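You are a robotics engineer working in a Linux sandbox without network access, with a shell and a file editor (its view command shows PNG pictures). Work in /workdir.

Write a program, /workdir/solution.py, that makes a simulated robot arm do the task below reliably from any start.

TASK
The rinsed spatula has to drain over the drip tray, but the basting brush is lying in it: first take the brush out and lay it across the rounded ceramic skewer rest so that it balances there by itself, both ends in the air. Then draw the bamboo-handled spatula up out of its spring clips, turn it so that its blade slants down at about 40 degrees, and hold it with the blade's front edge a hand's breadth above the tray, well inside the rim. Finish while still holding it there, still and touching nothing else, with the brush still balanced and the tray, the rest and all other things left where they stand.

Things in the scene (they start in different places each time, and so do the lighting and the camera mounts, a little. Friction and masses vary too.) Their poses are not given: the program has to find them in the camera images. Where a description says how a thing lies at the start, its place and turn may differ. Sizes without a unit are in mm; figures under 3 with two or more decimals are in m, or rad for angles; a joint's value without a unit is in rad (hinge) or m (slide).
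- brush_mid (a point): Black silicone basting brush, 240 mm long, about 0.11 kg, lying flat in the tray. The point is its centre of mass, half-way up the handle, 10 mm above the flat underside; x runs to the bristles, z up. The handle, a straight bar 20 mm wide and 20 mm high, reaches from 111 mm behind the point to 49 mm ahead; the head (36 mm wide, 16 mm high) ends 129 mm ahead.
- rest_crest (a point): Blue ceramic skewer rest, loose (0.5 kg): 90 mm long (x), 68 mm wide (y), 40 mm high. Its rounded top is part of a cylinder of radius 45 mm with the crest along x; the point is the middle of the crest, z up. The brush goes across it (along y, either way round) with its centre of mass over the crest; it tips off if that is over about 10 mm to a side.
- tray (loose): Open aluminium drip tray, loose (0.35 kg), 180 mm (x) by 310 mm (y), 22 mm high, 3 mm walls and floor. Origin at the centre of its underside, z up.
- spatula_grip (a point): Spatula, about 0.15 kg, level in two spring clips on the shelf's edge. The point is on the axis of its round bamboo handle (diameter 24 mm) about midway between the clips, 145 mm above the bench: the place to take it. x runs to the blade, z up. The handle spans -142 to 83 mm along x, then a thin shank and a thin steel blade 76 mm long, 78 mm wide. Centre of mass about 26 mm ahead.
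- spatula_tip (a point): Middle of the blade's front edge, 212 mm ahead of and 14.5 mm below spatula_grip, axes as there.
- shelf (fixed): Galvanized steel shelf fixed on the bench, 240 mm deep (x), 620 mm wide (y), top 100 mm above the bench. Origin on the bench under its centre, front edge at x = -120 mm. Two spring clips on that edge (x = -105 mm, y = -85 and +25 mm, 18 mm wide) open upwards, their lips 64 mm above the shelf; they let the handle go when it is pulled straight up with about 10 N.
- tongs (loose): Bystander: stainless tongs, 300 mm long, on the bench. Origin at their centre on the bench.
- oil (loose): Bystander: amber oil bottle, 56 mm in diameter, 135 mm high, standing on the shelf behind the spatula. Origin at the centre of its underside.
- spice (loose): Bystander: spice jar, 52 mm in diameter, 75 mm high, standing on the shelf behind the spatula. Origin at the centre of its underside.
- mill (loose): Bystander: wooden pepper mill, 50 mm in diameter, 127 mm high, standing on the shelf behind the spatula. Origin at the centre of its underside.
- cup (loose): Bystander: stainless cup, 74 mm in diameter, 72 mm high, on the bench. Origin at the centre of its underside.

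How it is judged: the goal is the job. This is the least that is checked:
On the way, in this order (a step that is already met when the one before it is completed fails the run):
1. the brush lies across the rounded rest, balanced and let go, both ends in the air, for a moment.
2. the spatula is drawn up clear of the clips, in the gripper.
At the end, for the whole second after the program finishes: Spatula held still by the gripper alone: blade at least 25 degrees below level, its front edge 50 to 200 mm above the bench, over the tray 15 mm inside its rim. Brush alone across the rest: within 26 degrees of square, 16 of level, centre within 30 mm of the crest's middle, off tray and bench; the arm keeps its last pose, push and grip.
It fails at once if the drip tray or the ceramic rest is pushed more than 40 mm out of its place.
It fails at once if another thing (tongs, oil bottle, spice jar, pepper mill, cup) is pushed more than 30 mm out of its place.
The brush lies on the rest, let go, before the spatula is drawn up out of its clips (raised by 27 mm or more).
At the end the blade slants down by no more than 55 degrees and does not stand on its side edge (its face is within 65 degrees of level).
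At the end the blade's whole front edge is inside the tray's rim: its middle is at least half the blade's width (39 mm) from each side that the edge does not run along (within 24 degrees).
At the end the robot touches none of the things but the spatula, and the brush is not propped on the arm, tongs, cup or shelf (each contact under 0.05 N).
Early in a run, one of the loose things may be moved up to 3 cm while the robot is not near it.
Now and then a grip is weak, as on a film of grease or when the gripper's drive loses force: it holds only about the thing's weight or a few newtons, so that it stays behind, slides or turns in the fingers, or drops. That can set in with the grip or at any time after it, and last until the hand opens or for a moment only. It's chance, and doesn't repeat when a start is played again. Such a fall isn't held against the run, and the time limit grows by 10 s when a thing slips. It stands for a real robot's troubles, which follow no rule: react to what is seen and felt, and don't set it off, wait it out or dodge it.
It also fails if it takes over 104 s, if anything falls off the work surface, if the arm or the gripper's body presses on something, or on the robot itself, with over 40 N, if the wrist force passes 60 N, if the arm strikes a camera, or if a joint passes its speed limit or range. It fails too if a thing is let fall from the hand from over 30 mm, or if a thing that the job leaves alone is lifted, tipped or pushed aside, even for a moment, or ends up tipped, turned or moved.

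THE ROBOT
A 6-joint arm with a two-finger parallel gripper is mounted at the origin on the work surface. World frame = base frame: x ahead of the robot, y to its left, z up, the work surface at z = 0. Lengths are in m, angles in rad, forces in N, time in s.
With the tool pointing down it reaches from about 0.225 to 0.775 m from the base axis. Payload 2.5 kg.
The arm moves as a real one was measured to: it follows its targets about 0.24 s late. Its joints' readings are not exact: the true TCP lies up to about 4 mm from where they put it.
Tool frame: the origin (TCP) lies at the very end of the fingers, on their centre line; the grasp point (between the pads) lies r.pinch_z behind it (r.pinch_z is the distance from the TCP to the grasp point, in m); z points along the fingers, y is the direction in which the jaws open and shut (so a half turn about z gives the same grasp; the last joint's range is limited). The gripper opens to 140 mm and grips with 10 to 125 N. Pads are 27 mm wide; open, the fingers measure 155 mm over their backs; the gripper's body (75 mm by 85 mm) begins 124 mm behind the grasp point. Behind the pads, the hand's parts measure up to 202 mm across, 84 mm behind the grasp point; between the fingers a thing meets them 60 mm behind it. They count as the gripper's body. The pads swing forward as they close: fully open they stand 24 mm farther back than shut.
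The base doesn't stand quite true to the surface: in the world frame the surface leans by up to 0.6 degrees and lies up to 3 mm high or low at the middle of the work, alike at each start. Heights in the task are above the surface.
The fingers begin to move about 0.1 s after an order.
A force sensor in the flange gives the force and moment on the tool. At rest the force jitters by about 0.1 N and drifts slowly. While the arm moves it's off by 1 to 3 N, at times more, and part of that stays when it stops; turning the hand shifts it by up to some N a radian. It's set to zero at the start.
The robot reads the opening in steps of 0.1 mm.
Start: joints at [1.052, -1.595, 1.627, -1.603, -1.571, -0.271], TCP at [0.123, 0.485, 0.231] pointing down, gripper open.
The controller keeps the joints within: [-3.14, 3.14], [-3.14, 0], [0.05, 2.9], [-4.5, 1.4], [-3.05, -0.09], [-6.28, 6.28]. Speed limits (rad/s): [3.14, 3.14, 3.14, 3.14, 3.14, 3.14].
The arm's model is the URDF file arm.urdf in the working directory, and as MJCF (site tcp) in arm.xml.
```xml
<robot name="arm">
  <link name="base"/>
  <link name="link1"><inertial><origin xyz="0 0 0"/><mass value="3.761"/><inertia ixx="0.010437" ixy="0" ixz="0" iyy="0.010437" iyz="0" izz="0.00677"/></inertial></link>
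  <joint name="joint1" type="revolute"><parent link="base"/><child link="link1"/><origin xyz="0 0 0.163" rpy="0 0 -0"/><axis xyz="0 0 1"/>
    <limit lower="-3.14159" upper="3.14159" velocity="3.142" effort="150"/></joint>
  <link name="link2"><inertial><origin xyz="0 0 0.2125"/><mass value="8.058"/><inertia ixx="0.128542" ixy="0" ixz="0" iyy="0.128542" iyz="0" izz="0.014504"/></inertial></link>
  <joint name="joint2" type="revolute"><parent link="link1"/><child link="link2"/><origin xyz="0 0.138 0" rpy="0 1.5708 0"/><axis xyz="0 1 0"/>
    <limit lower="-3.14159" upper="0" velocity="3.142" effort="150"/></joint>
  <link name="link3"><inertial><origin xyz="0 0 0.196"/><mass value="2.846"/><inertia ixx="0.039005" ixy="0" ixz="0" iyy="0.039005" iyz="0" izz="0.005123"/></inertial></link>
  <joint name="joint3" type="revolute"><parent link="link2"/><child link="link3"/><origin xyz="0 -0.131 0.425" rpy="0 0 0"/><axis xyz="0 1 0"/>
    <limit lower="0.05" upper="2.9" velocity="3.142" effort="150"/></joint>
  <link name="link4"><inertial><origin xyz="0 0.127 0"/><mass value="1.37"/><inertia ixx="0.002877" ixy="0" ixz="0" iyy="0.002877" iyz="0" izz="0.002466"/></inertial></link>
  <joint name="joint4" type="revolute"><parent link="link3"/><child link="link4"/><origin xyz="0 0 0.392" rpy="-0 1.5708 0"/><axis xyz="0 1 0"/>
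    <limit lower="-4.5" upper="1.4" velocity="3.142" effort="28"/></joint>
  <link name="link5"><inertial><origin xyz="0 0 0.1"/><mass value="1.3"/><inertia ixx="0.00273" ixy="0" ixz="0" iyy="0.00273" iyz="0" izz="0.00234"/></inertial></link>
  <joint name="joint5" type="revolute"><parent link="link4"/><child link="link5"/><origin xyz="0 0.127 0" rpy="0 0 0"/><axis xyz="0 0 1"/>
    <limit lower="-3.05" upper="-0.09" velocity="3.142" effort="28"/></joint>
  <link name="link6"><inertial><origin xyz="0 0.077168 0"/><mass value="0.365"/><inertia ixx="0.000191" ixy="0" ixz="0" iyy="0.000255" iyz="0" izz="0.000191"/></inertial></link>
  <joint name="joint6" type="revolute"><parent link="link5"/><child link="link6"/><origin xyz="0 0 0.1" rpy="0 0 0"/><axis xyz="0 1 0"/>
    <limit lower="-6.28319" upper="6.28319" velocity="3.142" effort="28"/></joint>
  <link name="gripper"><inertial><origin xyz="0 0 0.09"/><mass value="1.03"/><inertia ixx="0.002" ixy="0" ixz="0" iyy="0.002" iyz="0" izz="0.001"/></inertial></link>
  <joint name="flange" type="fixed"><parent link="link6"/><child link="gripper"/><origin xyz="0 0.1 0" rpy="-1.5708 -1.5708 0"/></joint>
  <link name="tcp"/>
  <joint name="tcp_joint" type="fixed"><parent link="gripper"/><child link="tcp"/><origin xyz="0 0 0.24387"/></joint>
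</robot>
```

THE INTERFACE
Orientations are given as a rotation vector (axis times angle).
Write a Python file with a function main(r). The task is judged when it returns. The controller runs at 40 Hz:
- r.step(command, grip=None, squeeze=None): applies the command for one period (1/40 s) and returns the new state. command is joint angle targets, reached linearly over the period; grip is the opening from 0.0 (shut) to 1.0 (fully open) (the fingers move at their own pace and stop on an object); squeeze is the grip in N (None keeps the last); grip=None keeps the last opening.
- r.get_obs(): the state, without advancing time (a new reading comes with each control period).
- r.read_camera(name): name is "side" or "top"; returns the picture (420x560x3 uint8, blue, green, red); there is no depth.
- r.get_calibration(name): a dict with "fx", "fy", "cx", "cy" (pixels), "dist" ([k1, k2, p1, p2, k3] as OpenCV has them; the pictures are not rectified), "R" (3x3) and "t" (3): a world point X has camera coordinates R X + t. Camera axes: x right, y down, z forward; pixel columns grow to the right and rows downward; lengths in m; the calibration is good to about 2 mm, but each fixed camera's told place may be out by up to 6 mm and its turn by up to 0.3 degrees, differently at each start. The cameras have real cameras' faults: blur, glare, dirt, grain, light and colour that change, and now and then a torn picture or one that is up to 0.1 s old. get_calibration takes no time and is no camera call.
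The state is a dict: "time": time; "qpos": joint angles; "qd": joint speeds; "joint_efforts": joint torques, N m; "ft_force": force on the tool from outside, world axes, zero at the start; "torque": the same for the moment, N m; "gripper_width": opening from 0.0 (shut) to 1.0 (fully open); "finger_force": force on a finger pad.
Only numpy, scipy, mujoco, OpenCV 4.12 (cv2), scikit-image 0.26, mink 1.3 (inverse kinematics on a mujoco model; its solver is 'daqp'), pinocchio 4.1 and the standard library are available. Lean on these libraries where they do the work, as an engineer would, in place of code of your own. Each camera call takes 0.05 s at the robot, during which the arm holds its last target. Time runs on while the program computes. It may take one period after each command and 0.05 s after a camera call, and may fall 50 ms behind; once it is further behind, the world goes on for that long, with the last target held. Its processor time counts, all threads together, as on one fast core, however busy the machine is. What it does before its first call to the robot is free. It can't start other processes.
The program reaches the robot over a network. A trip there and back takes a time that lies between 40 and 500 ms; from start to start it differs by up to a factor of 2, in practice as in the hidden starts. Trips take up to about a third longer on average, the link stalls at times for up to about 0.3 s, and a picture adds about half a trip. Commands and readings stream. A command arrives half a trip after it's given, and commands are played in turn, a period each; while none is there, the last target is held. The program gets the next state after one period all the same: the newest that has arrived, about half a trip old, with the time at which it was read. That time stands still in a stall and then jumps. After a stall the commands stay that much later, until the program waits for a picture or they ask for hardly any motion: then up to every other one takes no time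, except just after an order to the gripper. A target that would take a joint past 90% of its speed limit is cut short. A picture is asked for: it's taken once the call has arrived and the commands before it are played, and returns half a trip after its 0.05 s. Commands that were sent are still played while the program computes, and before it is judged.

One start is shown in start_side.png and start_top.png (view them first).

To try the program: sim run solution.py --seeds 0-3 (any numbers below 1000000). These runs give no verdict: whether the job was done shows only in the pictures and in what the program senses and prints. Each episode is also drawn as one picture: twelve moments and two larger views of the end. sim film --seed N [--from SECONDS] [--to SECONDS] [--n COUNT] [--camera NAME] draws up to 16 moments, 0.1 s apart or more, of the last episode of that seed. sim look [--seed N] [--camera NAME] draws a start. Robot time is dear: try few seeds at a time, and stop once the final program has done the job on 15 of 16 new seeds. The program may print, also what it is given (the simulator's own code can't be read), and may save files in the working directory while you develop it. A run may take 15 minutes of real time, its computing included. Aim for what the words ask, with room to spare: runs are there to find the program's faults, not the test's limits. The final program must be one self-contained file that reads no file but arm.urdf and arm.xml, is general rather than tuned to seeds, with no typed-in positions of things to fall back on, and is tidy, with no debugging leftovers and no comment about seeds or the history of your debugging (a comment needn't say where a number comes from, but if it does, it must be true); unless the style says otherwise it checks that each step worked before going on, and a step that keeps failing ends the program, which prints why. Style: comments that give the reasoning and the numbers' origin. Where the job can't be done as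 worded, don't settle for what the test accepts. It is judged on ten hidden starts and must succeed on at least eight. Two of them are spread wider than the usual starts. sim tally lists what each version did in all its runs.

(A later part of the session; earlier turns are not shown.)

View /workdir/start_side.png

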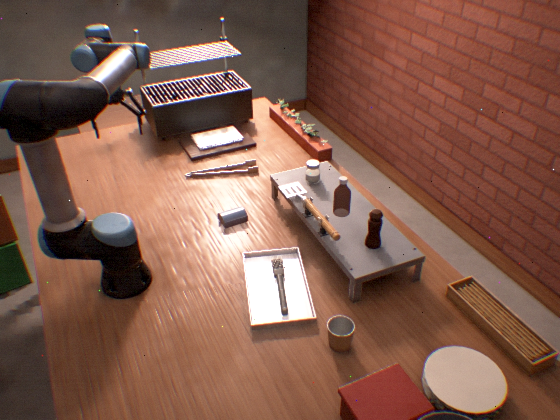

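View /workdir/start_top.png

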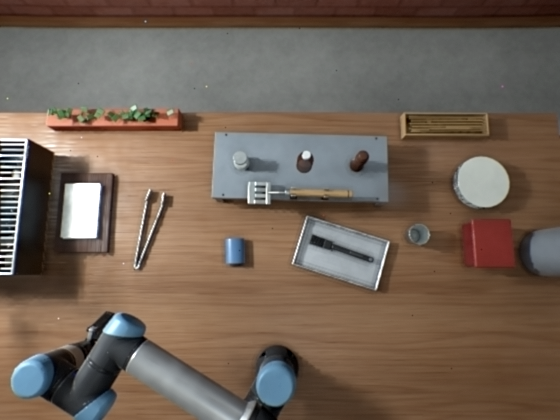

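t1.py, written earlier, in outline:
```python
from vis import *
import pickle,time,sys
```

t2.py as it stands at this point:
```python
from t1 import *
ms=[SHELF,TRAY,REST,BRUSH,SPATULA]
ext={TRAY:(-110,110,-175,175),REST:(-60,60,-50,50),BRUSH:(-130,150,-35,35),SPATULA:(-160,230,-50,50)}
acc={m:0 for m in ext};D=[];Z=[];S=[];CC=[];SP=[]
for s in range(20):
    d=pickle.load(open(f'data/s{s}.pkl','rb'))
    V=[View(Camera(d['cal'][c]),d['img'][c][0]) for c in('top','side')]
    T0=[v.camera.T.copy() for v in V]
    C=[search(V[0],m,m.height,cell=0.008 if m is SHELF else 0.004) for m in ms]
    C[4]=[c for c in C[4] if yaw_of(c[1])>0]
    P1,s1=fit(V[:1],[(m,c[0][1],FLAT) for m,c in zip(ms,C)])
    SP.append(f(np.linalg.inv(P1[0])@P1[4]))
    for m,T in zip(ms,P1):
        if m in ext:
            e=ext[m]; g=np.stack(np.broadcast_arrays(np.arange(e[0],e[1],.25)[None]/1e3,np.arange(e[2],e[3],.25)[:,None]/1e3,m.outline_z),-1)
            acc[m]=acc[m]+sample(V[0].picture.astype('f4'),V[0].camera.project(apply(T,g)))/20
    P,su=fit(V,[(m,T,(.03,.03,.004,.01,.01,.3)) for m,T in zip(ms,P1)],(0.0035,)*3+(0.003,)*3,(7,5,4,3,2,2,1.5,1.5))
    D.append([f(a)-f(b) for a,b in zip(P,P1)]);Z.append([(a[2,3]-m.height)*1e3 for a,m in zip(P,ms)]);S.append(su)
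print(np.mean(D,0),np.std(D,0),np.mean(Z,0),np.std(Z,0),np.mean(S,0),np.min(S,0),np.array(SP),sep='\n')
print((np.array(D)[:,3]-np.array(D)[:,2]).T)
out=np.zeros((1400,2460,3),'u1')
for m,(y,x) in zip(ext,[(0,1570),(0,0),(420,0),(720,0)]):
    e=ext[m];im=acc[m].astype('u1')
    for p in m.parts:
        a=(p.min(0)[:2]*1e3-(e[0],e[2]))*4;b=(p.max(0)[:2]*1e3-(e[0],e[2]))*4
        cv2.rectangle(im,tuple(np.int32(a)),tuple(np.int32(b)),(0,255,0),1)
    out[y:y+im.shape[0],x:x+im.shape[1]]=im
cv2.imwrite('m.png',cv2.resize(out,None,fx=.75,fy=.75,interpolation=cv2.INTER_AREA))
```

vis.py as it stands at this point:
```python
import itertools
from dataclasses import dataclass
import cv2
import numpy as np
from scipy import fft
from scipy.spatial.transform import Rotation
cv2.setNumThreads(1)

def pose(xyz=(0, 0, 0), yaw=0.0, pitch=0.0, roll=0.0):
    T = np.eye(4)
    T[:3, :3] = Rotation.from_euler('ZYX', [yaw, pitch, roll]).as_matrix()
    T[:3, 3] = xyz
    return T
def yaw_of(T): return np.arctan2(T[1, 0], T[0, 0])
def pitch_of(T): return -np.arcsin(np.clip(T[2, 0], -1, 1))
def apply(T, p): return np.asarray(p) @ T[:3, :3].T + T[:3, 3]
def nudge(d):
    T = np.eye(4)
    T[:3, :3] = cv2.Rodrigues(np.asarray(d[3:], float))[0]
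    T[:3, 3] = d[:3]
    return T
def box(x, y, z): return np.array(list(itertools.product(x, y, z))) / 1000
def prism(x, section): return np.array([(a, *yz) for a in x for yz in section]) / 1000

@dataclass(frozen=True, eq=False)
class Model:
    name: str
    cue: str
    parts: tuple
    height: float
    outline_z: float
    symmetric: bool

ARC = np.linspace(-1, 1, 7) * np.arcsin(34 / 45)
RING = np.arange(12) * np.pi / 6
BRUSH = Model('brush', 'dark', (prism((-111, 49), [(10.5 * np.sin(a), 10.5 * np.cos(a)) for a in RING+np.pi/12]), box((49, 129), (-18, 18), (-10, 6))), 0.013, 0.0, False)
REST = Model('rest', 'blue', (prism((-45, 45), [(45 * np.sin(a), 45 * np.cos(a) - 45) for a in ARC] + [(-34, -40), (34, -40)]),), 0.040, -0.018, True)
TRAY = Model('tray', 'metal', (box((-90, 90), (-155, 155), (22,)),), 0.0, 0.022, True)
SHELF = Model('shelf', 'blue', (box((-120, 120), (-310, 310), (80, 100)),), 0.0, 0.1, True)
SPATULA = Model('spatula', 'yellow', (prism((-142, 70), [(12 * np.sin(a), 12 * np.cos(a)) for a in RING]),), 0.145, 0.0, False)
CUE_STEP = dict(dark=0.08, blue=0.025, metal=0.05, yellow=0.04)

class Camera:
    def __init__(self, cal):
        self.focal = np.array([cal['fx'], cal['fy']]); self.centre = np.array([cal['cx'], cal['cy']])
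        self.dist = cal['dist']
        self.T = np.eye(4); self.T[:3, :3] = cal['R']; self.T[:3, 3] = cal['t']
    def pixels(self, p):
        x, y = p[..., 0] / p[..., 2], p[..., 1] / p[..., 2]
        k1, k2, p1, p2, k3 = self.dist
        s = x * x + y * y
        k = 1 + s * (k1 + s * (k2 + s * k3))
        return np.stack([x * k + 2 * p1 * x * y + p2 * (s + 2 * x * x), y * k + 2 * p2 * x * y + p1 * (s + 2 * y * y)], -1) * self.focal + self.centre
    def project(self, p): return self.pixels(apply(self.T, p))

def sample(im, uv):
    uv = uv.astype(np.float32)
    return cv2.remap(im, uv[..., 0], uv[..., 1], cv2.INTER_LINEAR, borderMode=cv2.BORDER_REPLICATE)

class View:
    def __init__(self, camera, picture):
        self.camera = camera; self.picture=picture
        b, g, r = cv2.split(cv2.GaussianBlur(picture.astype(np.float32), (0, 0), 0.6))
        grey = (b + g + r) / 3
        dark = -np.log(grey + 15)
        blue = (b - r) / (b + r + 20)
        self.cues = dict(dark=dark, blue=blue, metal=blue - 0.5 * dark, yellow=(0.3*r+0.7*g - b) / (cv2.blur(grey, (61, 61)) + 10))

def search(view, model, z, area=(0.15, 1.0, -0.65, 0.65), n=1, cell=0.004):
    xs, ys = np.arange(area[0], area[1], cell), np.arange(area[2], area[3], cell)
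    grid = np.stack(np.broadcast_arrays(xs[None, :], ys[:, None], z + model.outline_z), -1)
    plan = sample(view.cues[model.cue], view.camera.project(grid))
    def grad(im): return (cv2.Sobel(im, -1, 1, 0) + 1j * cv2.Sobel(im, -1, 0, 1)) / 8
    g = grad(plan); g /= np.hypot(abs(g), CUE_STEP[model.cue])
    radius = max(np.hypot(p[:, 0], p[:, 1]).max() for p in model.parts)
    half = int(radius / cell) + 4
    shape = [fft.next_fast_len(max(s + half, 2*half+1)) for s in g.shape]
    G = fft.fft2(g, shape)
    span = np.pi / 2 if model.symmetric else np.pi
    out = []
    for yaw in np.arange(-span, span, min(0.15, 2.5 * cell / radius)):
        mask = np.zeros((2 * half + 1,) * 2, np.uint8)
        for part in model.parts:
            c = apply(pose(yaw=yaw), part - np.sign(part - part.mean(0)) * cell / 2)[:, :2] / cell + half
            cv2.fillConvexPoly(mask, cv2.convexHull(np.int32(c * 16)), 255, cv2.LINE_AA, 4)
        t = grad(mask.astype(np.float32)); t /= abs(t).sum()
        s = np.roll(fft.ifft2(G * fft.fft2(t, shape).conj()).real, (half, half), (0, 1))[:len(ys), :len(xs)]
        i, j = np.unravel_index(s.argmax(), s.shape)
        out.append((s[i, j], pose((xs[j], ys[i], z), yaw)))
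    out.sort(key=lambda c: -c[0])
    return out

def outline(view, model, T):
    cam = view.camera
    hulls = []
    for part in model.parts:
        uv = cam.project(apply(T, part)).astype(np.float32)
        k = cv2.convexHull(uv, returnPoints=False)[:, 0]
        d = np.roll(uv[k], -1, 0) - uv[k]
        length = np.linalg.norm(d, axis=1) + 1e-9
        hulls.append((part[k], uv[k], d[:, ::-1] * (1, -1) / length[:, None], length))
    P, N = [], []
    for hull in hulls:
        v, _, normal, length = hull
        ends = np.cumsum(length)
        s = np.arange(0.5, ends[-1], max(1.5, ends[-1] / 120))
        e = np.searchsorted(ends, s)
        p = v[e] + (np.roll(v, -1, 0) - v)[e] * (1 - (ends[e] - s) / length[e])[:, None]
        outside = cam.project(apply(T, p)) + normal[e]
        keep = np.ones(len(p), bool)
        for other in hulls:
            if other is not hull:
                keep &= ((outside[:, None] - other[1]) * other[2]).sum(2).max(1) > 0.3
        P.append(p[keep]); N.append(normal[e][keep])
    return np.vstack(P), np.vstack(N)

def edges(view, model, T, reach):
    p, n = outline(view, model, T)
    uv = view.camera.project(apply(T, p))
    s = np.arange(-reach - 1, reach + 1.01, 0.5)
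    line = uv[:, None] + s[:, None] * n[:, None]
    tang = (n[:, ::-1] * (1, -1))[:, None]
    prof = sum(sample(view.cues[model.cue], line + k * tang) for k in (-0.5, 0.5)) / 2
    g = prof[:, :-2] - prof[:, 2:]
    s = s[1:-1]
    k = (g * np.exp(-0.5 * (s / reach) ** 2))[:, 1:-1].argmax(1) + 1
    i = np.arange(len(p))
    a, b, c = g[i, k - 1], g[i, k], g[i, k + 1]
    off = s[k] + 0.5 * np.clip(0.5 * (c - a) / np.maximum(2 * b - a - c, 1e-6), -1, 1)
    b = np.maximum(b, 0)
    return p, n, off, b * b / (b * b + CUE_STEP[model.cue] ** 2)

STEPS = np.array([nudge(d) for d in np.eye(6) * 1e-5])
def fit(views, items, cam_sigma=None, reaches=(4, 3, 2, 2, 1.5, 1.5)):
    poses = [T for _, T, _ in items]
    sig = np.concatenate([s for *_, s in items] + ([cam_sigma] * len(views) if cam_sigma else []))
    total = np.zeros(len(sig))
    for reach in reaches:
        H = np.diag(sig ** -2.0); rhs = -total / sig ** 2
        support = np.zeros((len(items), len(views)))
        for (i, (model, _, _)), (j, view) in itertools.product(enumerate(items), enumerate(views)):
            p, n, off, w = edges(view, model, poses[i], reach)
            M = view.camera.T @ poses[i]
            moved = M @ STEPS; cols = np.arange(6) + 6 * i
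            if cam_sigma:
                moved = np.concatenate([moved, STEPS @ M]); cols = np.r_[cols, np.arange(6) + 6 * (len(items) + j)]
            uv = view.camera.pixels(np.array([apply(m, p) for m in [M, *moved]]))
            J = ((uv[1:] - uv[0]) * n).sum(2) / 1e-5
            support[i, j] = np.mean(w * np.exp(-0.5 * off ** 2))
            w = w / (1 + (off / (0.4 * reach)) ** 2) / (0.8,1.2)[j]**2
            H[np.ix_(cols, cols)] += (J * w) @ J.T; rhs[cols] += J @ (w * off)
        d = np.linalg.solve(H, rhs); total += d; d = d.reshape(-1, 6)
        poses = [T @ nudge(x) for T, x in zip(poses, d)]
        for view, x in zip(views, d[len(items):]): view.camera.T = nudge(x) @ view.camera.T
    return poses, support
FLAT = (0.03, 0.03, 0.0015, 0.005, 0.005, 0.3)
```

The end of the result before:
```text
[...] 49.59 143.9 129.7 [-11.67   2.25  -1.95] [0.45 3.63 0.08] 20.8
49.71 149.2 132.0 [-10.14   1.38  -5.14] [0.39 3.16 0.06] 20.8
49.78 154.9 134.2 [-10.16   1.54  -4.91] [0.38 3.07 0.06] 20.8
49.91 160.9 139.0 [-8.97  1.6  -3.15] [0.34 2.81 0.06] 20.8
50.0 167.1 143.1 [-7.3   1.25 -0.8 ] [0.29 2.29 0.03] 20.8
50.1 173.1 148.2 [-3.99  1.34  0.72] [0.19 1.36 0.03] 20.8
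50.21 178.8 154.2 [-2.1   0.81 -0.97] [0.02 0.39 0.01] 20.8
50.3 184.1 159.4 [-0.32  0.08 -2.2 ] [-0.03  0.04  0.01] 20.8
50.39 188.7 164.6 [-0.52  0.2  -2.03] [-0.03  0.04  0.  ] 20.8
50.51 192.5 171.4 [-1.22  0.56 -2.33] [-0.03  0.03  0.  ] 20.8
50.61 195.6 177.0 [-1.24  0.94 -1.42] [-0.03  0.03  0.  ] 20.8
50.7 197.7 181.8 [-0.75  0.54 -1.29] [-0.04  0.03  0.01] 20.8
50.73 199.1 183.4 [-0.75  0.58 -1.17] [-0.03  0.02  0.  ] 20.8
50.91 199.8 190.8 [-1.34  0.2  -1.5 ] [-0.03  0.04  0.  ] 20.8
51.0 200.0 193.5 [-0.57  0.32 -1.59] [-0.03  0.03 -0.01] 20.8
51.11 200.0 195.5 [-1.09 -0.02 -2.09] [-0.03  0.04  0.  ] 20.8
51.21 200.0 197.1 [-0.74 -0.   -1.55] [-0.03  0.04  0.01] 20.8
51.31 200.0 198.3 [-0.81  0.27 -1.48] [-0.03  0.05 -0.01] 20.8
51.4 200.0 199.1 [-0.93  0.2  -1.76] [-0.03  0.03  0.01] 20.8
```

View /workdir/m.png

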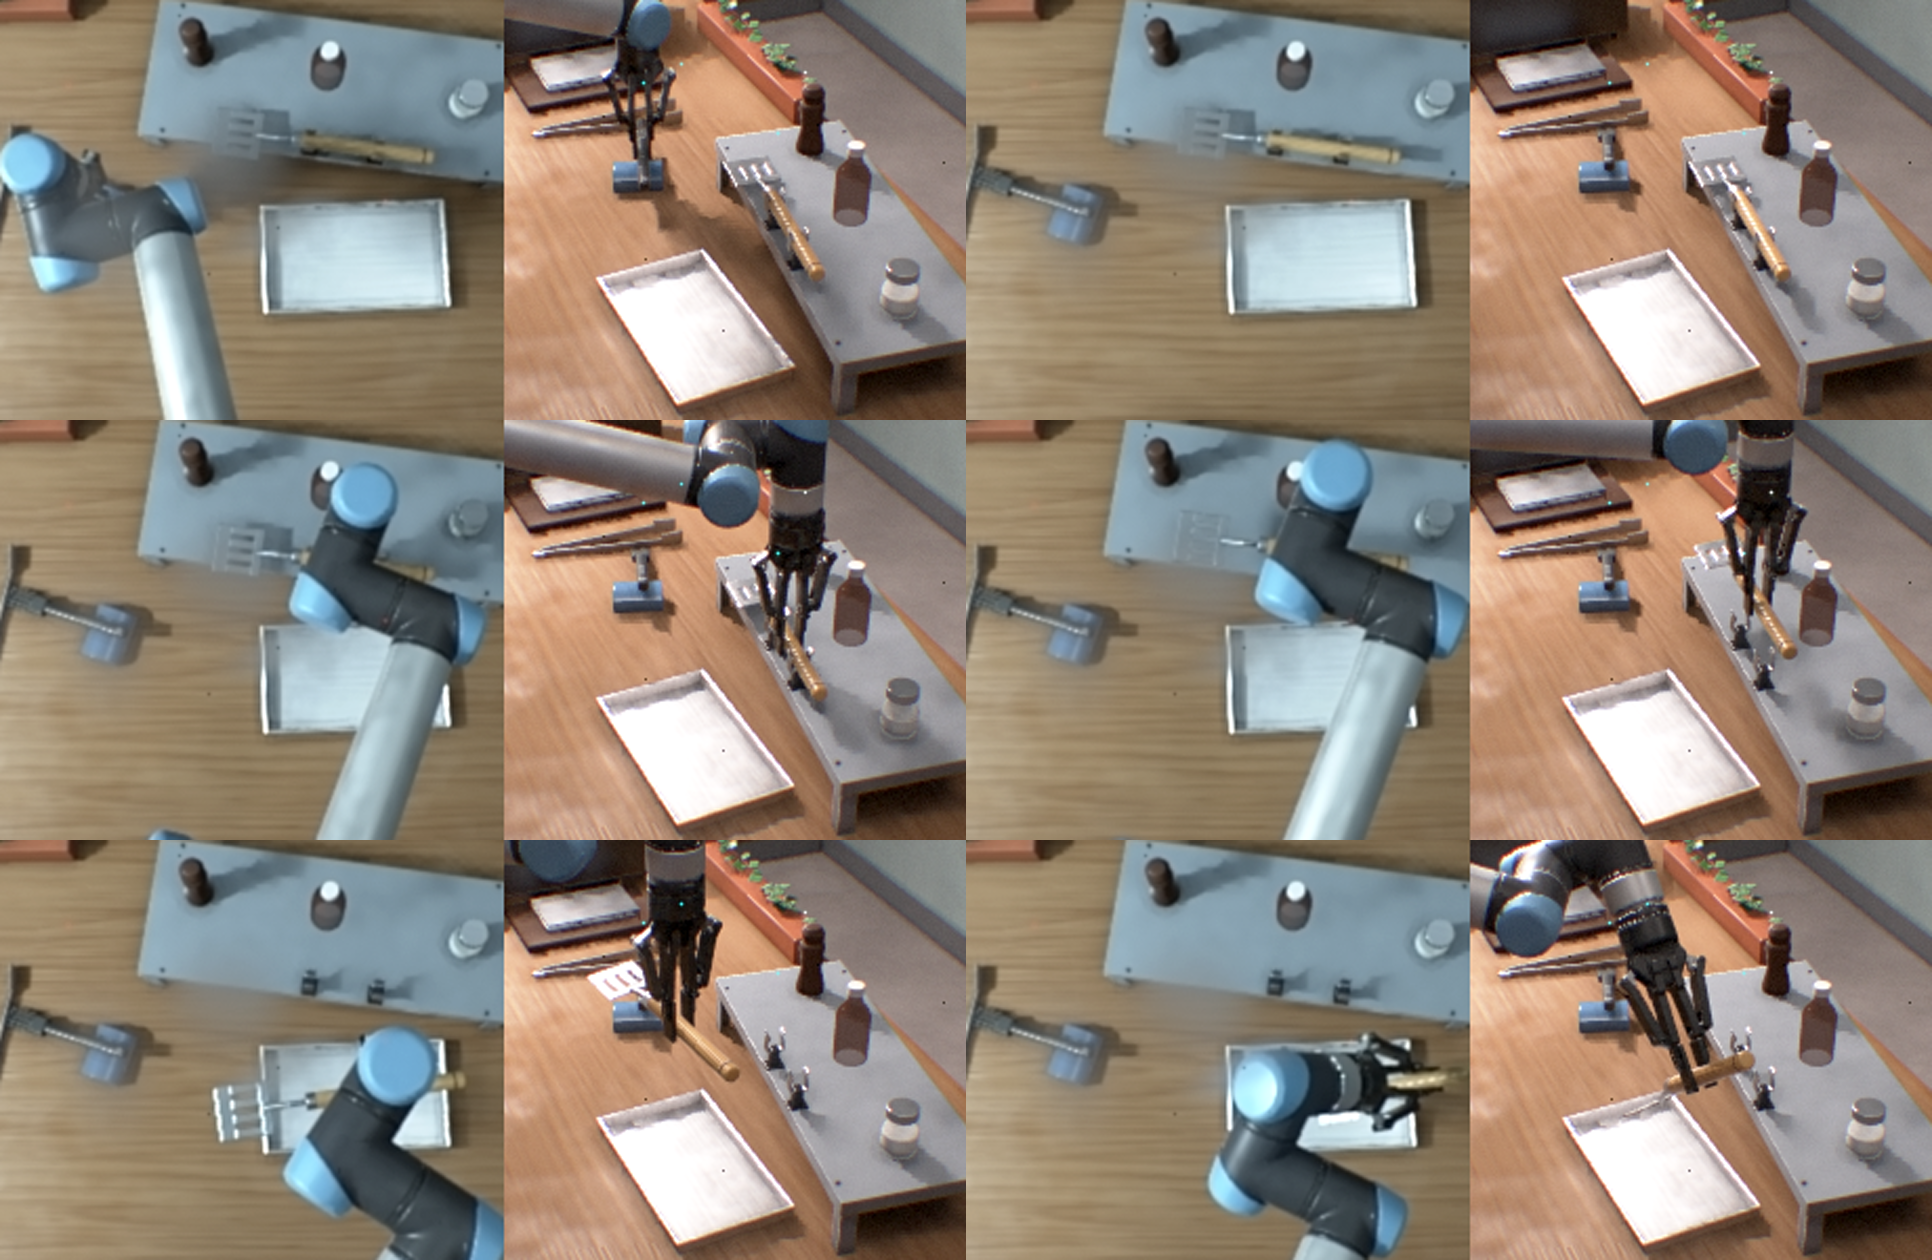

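```bash
cd /workdir; python3 - <<'E'
import pickle,cv2,numpy as np
for s in range(20):
    d=pickle.load(open(f'data/s{s}.pkl','rb'))
    for c in d['img']:
        I=[cv2.cvtColor(i,6).astype('f4') for i in d['img'][c]]
        for k in range(1,len(I)):
            sh=np.array([cv2.phaseCorrelate(I[0][y:y+60].copy(),I[k][y:y+60].copy())[0] for y in range(100,360,60)])
            if abs(sh).max()>.25: print(s,c,k,sh.round(1).tolist(),round(I[k].mean()/I[0].mean(),3))
s=open('vis.py').read()
s=s.replace("blue = (b - r) / (b + r + 20)","level=cv2.blur(grey, (61, 61)) + 10; blue = (b - r) / level/2").replace("box((-90, 90), (-155, 155), (22,))","box((-93, 93), (-158, 158), (22,))").replace("blue - 0.5 * dark","blue - 0.3 * dark, black=dark-2*abs(b-r)/(b+r+20)")
open('vis.py','w').write(s)
E
sed -i 's/(.03,.03,.004,.01,.01,.3)/FLAT/' t2.py; python3 t2.py; python3 - <<'E'
import os; os.chdir('/workdir')
from t1 import *
log,cal,pics,(R,B,S)=pickle.load(open('data/exp0.pkl','rb'))
o=[]
for c,k,cue,sl in(('top',2,'black',np.s_[170:270,120:240]),('side',2,'black',np.s_[140:240,180:300]),('side',8,'yellow',np.s_[190:290,230:350])):
    v=View(Camera(cal[c]),pics[k][c])
    o.append(np.vstack([v.picture[sl],cv2.cvtColor(cv2.normalize(v.cues[cue][sl],None,0,255,32).astype('u1'),8)]))
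a=cv2.imread('m.png');b=cv2.resize(np.hstack(o),(a.shape[1],1000),interpolation=cv2.INTER_CUBIC)
cv2.imwrite('m.png',np.vstack([a,b]))
E
```

View /workdir/m.png

```text
[[-0.72  0.64 -0.38  0.03]
 [ 0.22  0.06  1.06  0.03]
 [-0.18  0.27 -0.22 -0.25]
 [ 0.17  3.59  0.09  0.03]
 [-0.31  0.77 -0.2  -0.04]]
[[2.52 2.37 0.51 0.1 ]
 [2.46 2.69 0.58 0.11]
 [2.38 2.52 0.62 0.4 ]
 [2.46 5.16 0.28 0.12]
 [2.31 2.24 0.37 0.1 ]]
[-0.    2.3  -0.33 -0.15 -0.34]
[0.72 0.86 0.58 0.26 0.39]
[[0.6  0.56]
 [0.72 0.83]
 [0.79 0.78]
 [0.79 0.66]
 [0.71 0.7 ]]
[[0.45 0.4 ]
 [0.36 0.63]
 [0.63 0.64]
 [0.58 0.35]
 [0.58 0.39]]
[[-103.1  -32.5  143.9   89.9]
 [-102.7  -32.8  145.    89.8]
 [-103.   -31.6  143.5   90. ]
 [-103.9  -27.3  144.2   90. ]
 [-102.6  -32.8  145.8   89.8]
 [-103.2  -28.3  144.9   90.2]
 [-104.2  -26.   143.8   89.9]
 [-103.6  -28.7  144.2   89.8]
 [-103.1  -27.9  143.7   89.7]
 [-103.7  -31.2  144.5   90. ]
 [-103.2  -34.   145.1   90. ]
 [-103.3  -26.1  144.4   89.8]
 [-102.7  -32.   145.    90.3]
 [-104.8  -26.8  144.4   90.2]
 [-103.6  -24.7  144.2   89.8]
 [-103.   -29.8  144.5   89.8]
 [-103.2  -28.8  144.8   90.1]
 [-102.9  -34.1  145.2   89.8]
 [-103.3  -28.8  144.8   89.8]
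 [-103.   -28.7  145.3   89.8]]
[[ 0.4  0.9  0.9  1.2  1.3  0.   0.4  0.3 -0.5  1.   1.1  0.2  1.4  0.9  0.1  0.4  0.6 -1.2 -2.5  0.1]
 [ 0.7  0.7  2.4 19.1  0.2 12.5 -1.5  1.4  0.6 10.5  1.2  3.3 -0.1  1.1  0.5 -0.9  0.6  0.2 12.1  1.8]
 [-0.4 -0.3 -0.5  0.6  0.7  0.  -0.6  0.5  0.5  1.7  0.3  1.7 -0.6 -0.6  1.5  0.5 -0.4  0.3  0.6  0.7]
 [-0.3  0.3  0.4 -0.7  0.6  0.7  0.3  0.4  0.7  0.6  0.6 -0.1 -0.2  0.3 -0.2  0.3  0.1  0.9  0.9 -0.1]]
```

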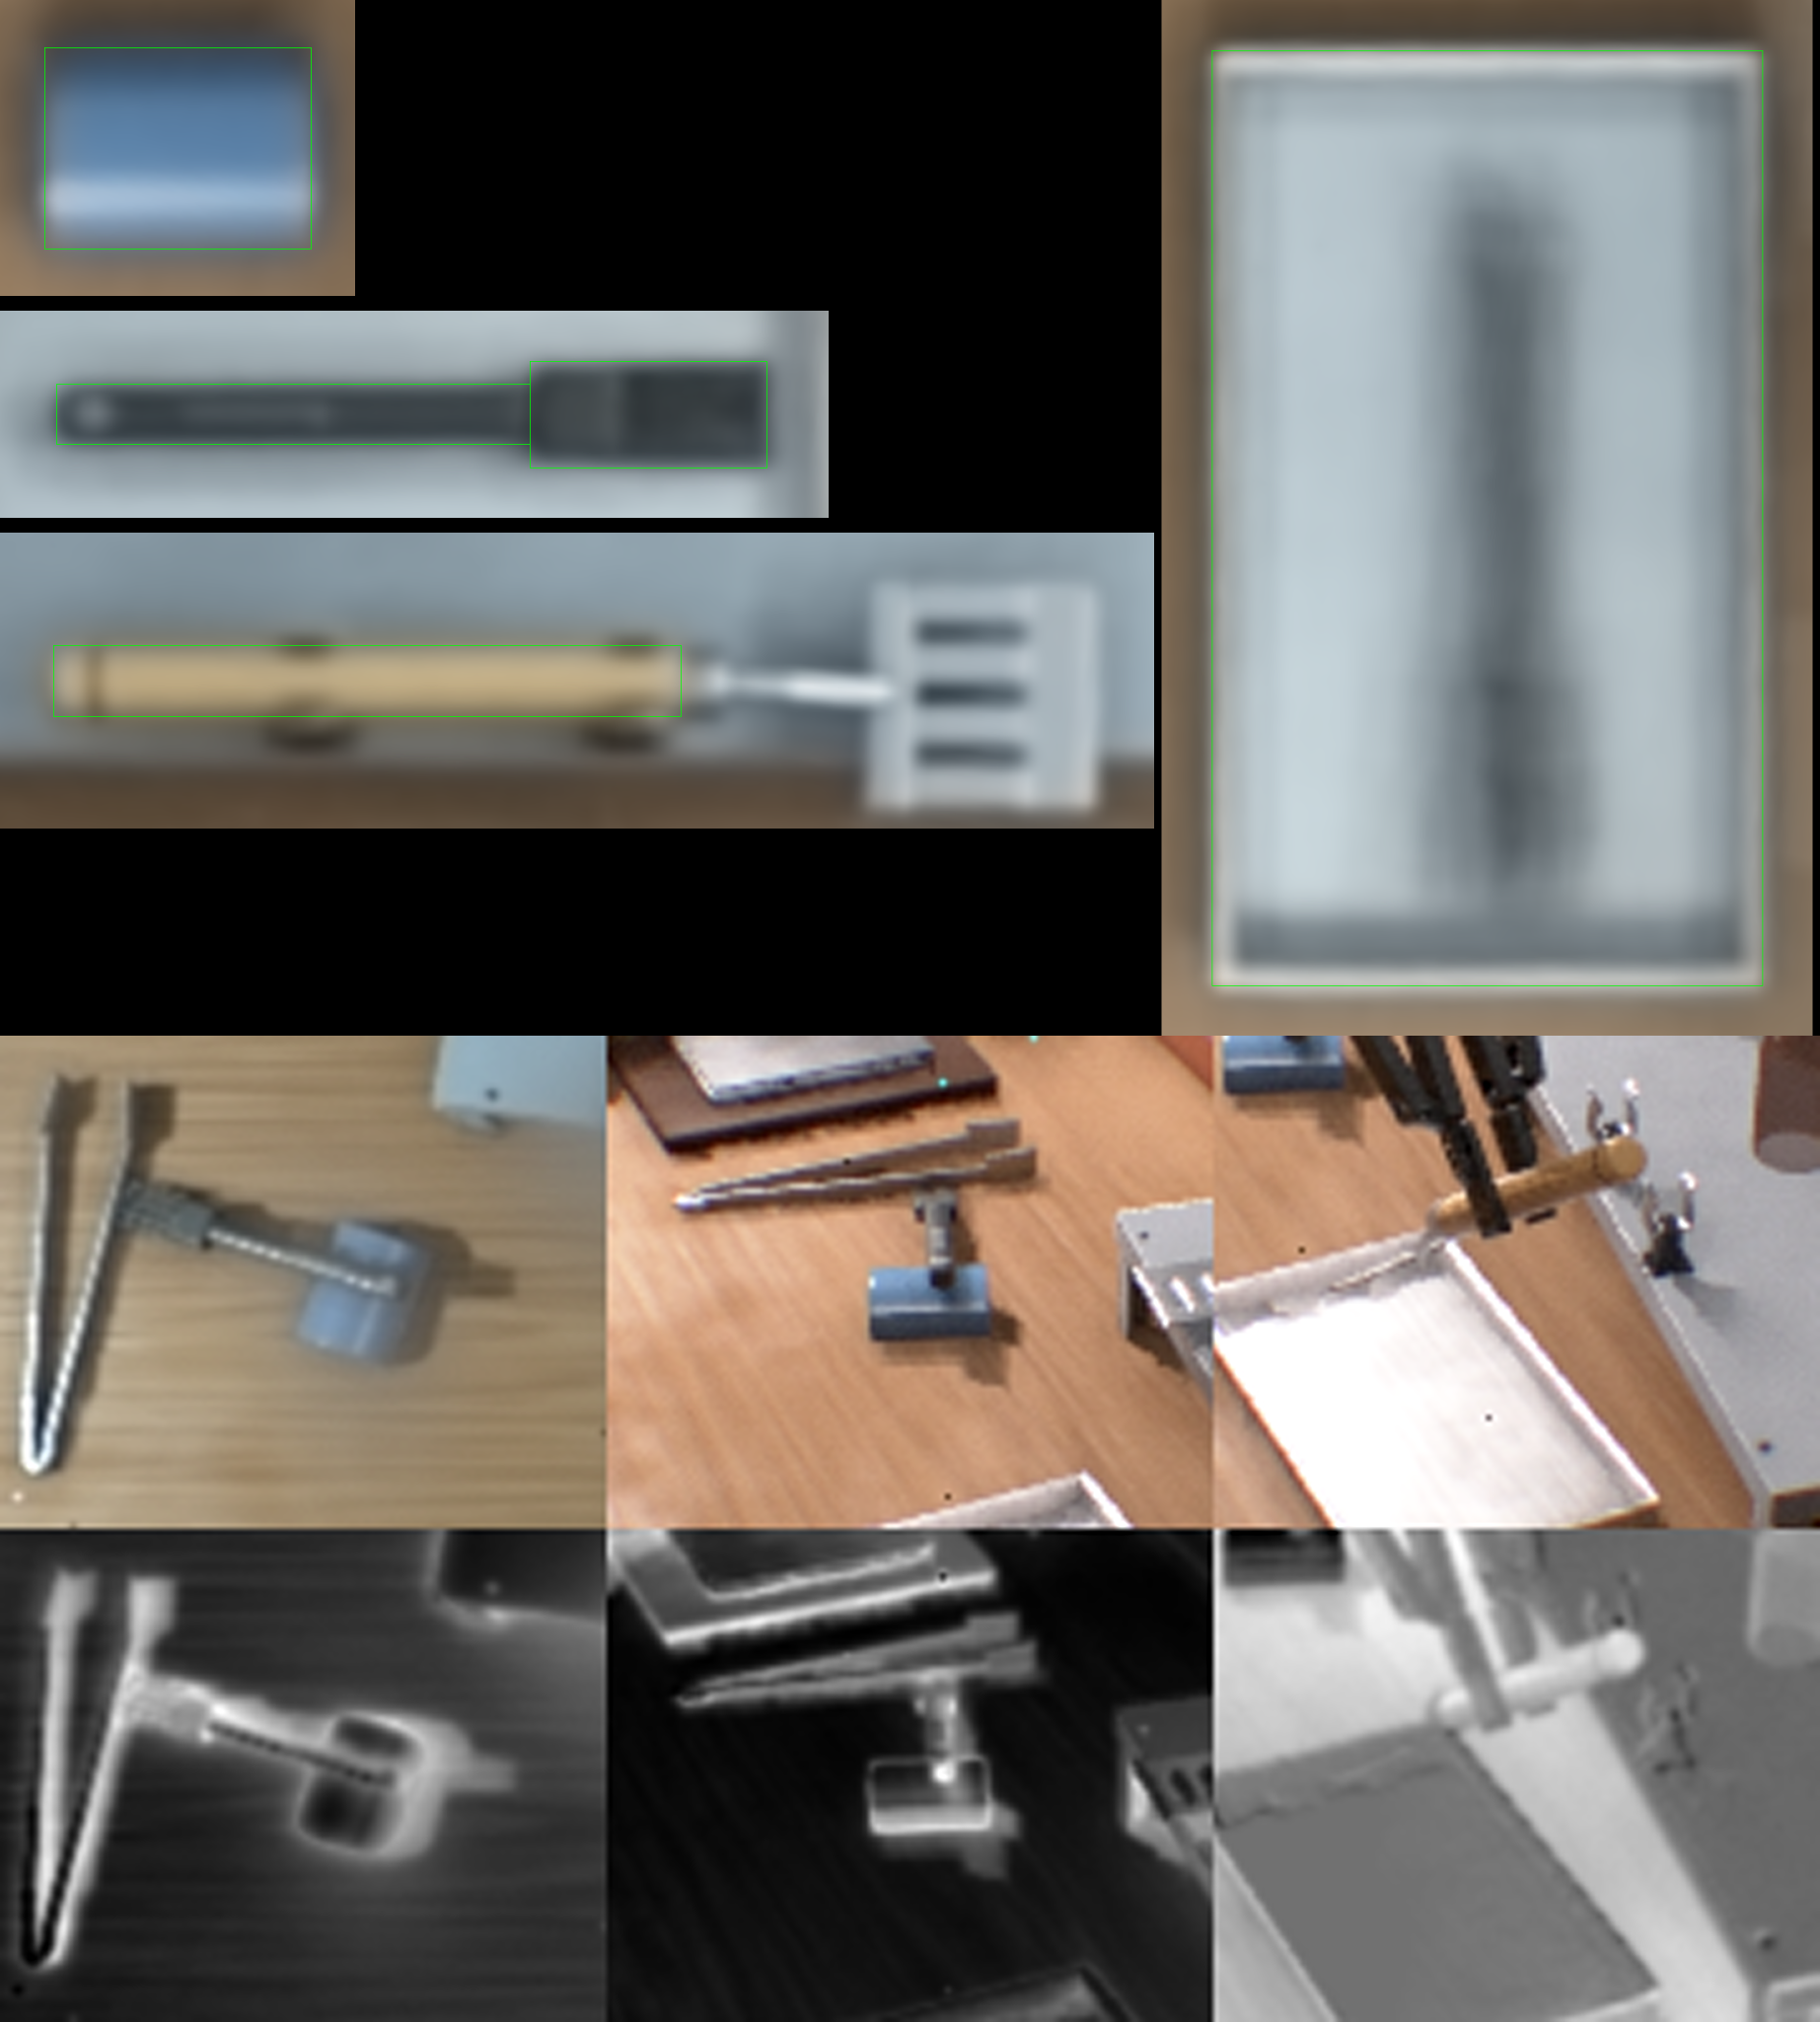

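```bash
cd /workdir; sim film --seed 0 --from 31 --to 37 --n 8 --camera side; python3 - <<'E'
from t1 import *
log,cal,pics,(R,B,S)=pickle.load(open('data/exp0.pkl','rb'))
print(f(R),f(B))
E=R@pose((0,0,.01),np.pi/2)
rows=[]
for k in (0,2):
    o=[]
    for c in cal:
        v=View(Camera(cal[c]),pics[k][c]); u=np.int32(v.camera.project(R[:3,3]))
        o.append(draw(v,[(REST,R)]+[(BRUSH,E)]*(k>0),(u[0]-50,u[1]-30,u[0]+50,u[1]+30),7))
    rows.append(np.hstack(o))
o=[]
for s in (3,5,9,18):
    d=pickle.load(open(f'data/s{s}.pkl','rb')); v=View(Camera(d['cal']['top']),d['img']['top'][0])
    T=fit([v],[(BRUSH,search(v,BRUSH,.013)[0][1],FLAT)])[0][0]; u=np.int32(v.camera.project(T[:3,3]))
    o.append(draw(v,[(BRUSH,T)],(u[0]-50,u[1]-15,u[0]+50,u[1]+15),7))
cv2.imwrite('m.png',np.vstack(rows+[np.hstack(o[:2]),np.hstack(o[2:])]))
E
```

View /workdir/m.png

```text
picture: /workdir/pics/part_0_0.png
[521.4 300.2  40.2 -18.6] [ 425.3 -123.8   12.7   97.7]
```

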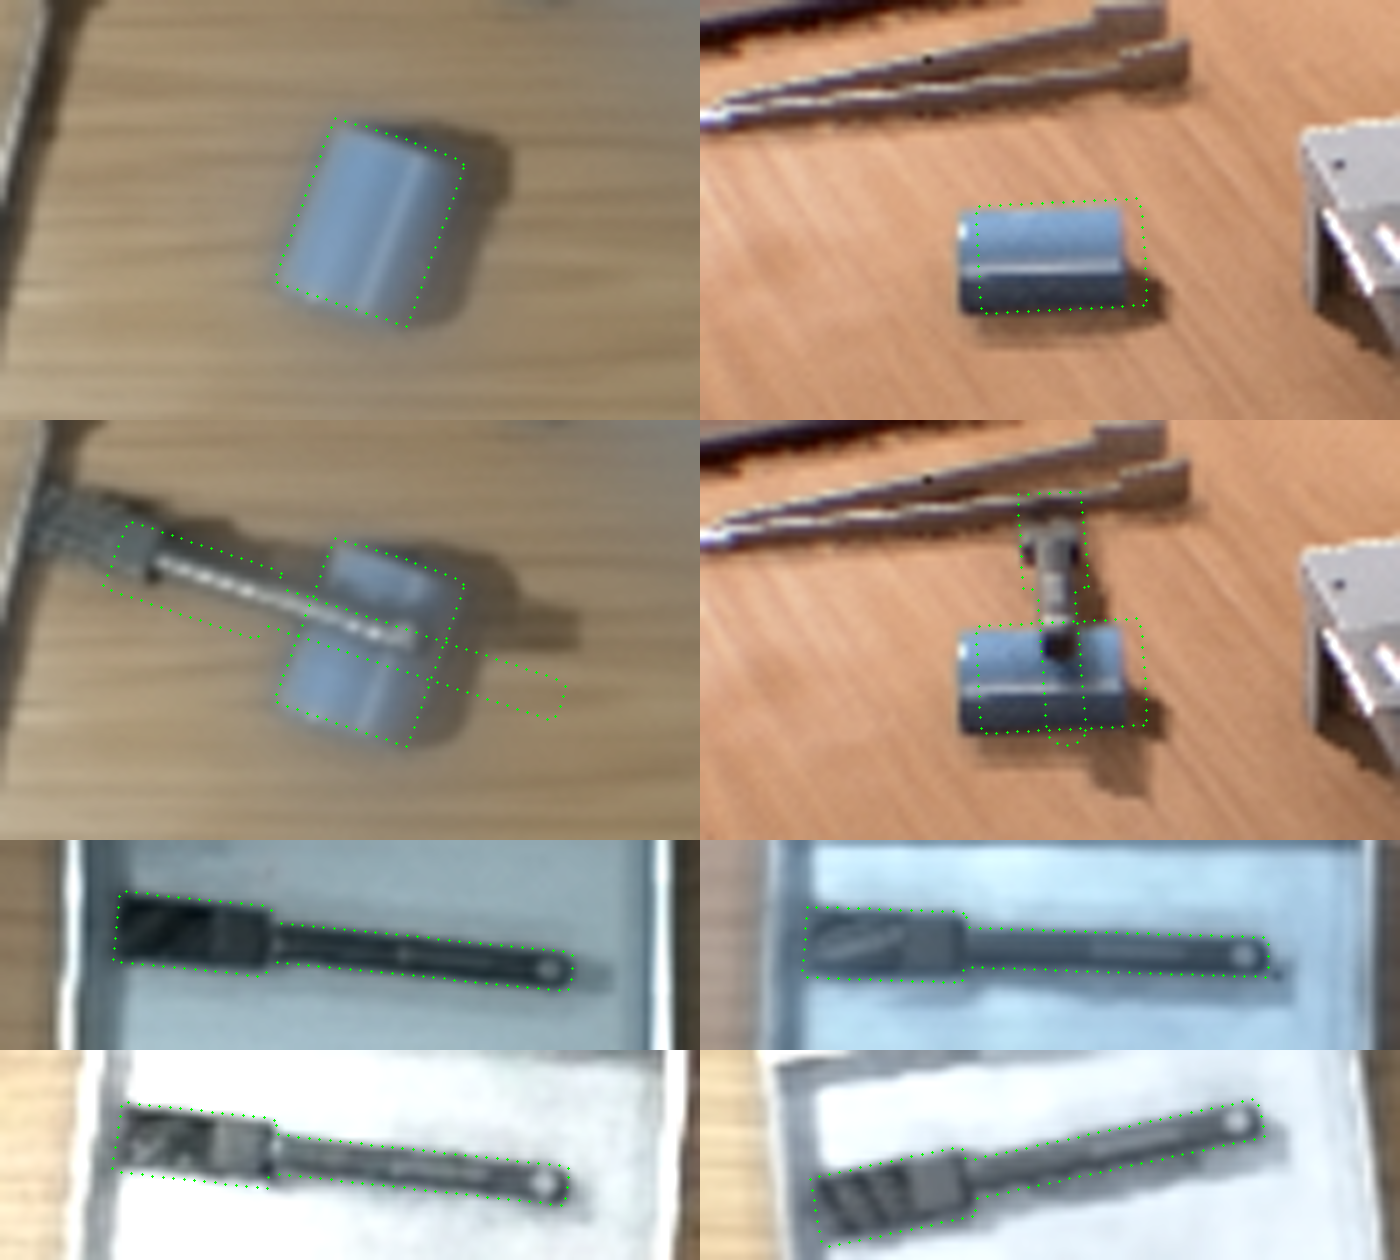

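View /workdir/pics/part_0_0.png

```bash
cd /workdir; python3 - <<'E'
import pickle,cv2,numpy as np
np.set_printoptions(precision=2,suppress=True,linewidth=220)
print(cv2.imread('pics/part_0_0.png').shape)
log,cal,pics,_=pickle.load(open('data/exp0.pkl','rb'))
for l in log[::2]:
    s=l[3]
    if 31.2<s['time']<32.3 or 9.6<s['time']<10.8: print(round(s['time'],2),round(l[1][2,3]*1e3,1),round(l[2][2,3]*1e3,1),s['ft_force'],s['torque'],round(s['gripper_width']*140,1),round(s['finger_force'],1))
E
sim film --seed 0 --from 31 --to 31 --n 1 --camera side; python3 -c "
import cv2,glob
for f in glob.glob('/workdir/pics/part*'): print(f,cv2.imread(f).shape)"
```

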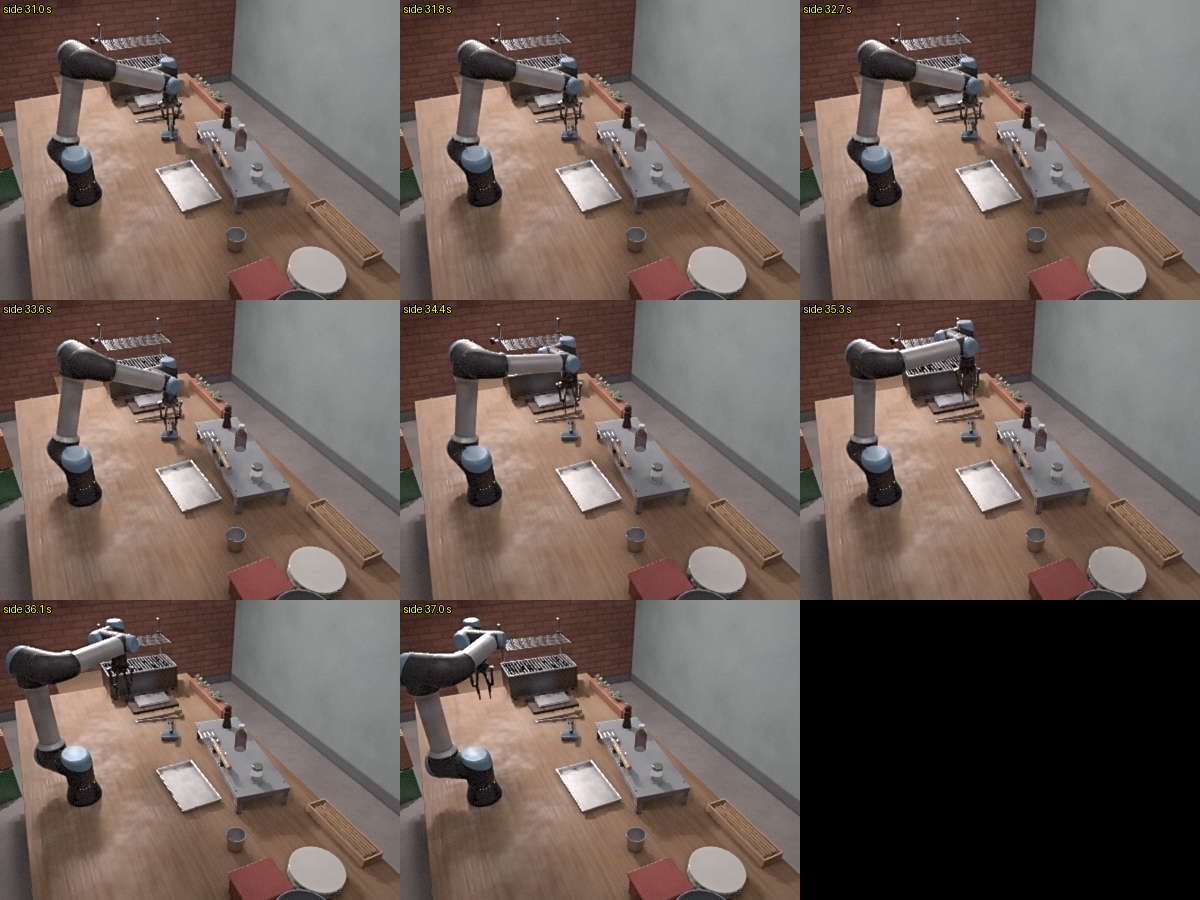

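```text
(900, 1200, 3)
9.62 11.0 11.0 [-2.65  0.09  0.28] [ 0.01  0.11 -0.  ] 50.0 0.0
9.68 11.0 11.0 [-2.81 -0.01  0.27] [ 0.    0.09 -0.  ] 50.0 0.0
9.71 11.0 11.0 [-2.6   0.22  0.2 ] [ 0.   0.1 -0. ] 50.0 0.0
9.78 11.0 11.0 [-2.77  0.06  0.42] [ 0.01  0.1  -0.  ] 50.0 0.0
9.82 11.0 11.0 [-2.63  0.19  0.2 ] [-0.    0.1   0.01] 50.0 0.0
9.88 11.0 11.0 [-2.67  0.2   0.16] [-0.01  0.1  -0.01] 40.1 0.0
9.93 11.0 11.0 [-3.34  1.    3.68] [0.09 0.93 0.04] 27.7 1.8
9.96 11.0 11.0 [6.22 4.3  7.18] [ 0.78 -1.13  0.04] 19.5 6.5
10.01 11.0 11.1 [-2.48 -0.01  2.05] [0.01 0.02 0.  ] 18.7 21.8
10.07 11.0 11.1 [-2.68 -0.01  2.17] [0.04 0.01 0.  ] 18.7 21.8
10.12 11.0 11.1 [-2.3  -0.04  2.05] [0.04 0.02 0.01] 18.7 21.8
10.18 11.0 11.1 [-2.39 -0.02  2.02] [ 0.03  0.02 -0.01] 18.7 21.8
10.22 11.0 11.1 [-2.54  0.19  2.11] [0.04 0.02 0.  ] 18.7 21.8
10.26 11.0 11.1 [-2.62  0.12  2.02] [0.03 0.01 0.  ] 18.7 21.8
10.31 11.0 11.1 [-2.51 -0.08  1.79] [0.05 0.02 0.01] 18.7 21.8
10.37 11.0 11.1 [-2.67  0.09  2.07] [0.04 0.01 0.01] 18.7 21.8
10.43 11.0 11.1 [-2.3  -0.03  2.02] [0.03 0.02 0.  ] 18.7 21.8
10.47 11.0 11.1 [-2.46 -0.14  2.08] [0.03 0.02 0.01] 18.7 21.8
10.51 11.0 11.1 [-2.45  0.13  2.02] [0.05 0.01 0.01] 18.7 21.8
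10.56 11.0 11.1 [-2.64  0.14  2.12] [0.04 0.01 0.01] 18.7 21.8
10.62 11.0 11.1 [-2.58  0.08  2.06] [0.04 0.01 0.  ] 18.7 21.8
10.67 11.0 11.1 [-2.41  0.12  2.01] [ 0.03  0.01 -0.  ] 18.7 21.8
10.72 11.0 11.1 [-2.63 -0.12  1.85] [0.04 0.01 0.01] 18.7 21.8
10.76 11.0 11.1 [-2.53 -0.1   1.94] [0.04 0.01 0.01] 18.7 21.8
31.21 49.4 49.6 [-0.51 -0.13  2.89] [-0.12  0.28  0.  ] 18.7 21.9
31.27 49.4 49.6 [-0.27 -0.2   2.89] [-0.11  0.29 -0.01] 18.7 21.9
31.32 49.4 49.6 [-0.41 -0.09  2.85] [-0.11  0.28 -0.01] 18.7 21.9
31.37 49.4 49.6 [-0.35 -0.12  2.95] [-0.12  0.28 -0.01] 18.7 21.9
31.43 49.4 49.6 [-0.3  -0.24  2.92] [-0.11  0.29 -0.01] 18.7 21.9
31.45 49.4 49.6 [-0.21 -0.17  3.02] [-0.13  0.28 -0.01] 18.7 21.9
31.51 49.4 49.5 [0.33 0.33 0.13] [ 0.01 -0.01  0.  ] 22.8 0.0
31.57 49.4 49.4 [ 0.24 -0.02  0.16] [ 0.01 -0.02 -0.01] 39.0 0.0
31.62 49.4 49.4 [0.42 0.04 0.14] [ 0.   -0.01 -0.  ] 44.6 0.0
31.68 49.4 49.4 [0.35 0.2  0.11] [ 0.01 -0.02 -0.01] 45.0 0.0
31.71 49.4 49.4 [ 0.34  0.18 -0.03] [ 0.01 -0.01  0.  ] 45.0 0.0
31.77 49.4 49.4 [0.45 0.06 0.28] [ 0.   -0.01 -0.01] 45.0 0.0
31.82 49.4 49.4 [0.55 0.19 0.25] [ 0.02 -0.01 -0.01] 45.0 0.0
31.82 49.4 49.4 [0.55 0.19 0.25] [ 0.02 -0.01 -0.01] 45.0 0.0
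31.82 49.4 49.4 [0.55 0.19 0.25] [ 0.02 -0.01 -0.01] 45.0 0.0
31.82 49.4 49.4 [0.55 0.19 0.25] [ 0.02 -0.01 -0.01] 45.0 0.0
32.0 49.4 49.4 [0.53 0.22 0.05] [ 0.01 -0.02 -0.  ] 45.0 0.0
32.07 49.4 49.4 [0.5  0.18 0.06] [ 0.01 -0.01 -0.  ] 45.0 0.0
32.12 49.4 49.4 [0.39 0.27 0.3 ] [ 0.   -0.01 -0.  ] 45.0 0.0
32.17 49.4 49.4 [0.35 0.14 0.06] [ 0.01 -0.02 -0.01] 45.0 0.0
32.23 49.4 49.4 [0.34 0.25 0.15] [ 0.   -0.01  0.  ] 45.0 0.0
32.27 49.4 49.4 [ 0.31  0.19 -0.01] [-0.   -0.01 -0.01] 45.0 0.0
picture: /workdir/pics/part_1_0.png
/workdir/pics/part_0_0.png (900, 1200, 3)
/workdir/pics/part_1_0.png (450, 1200, 3)
```

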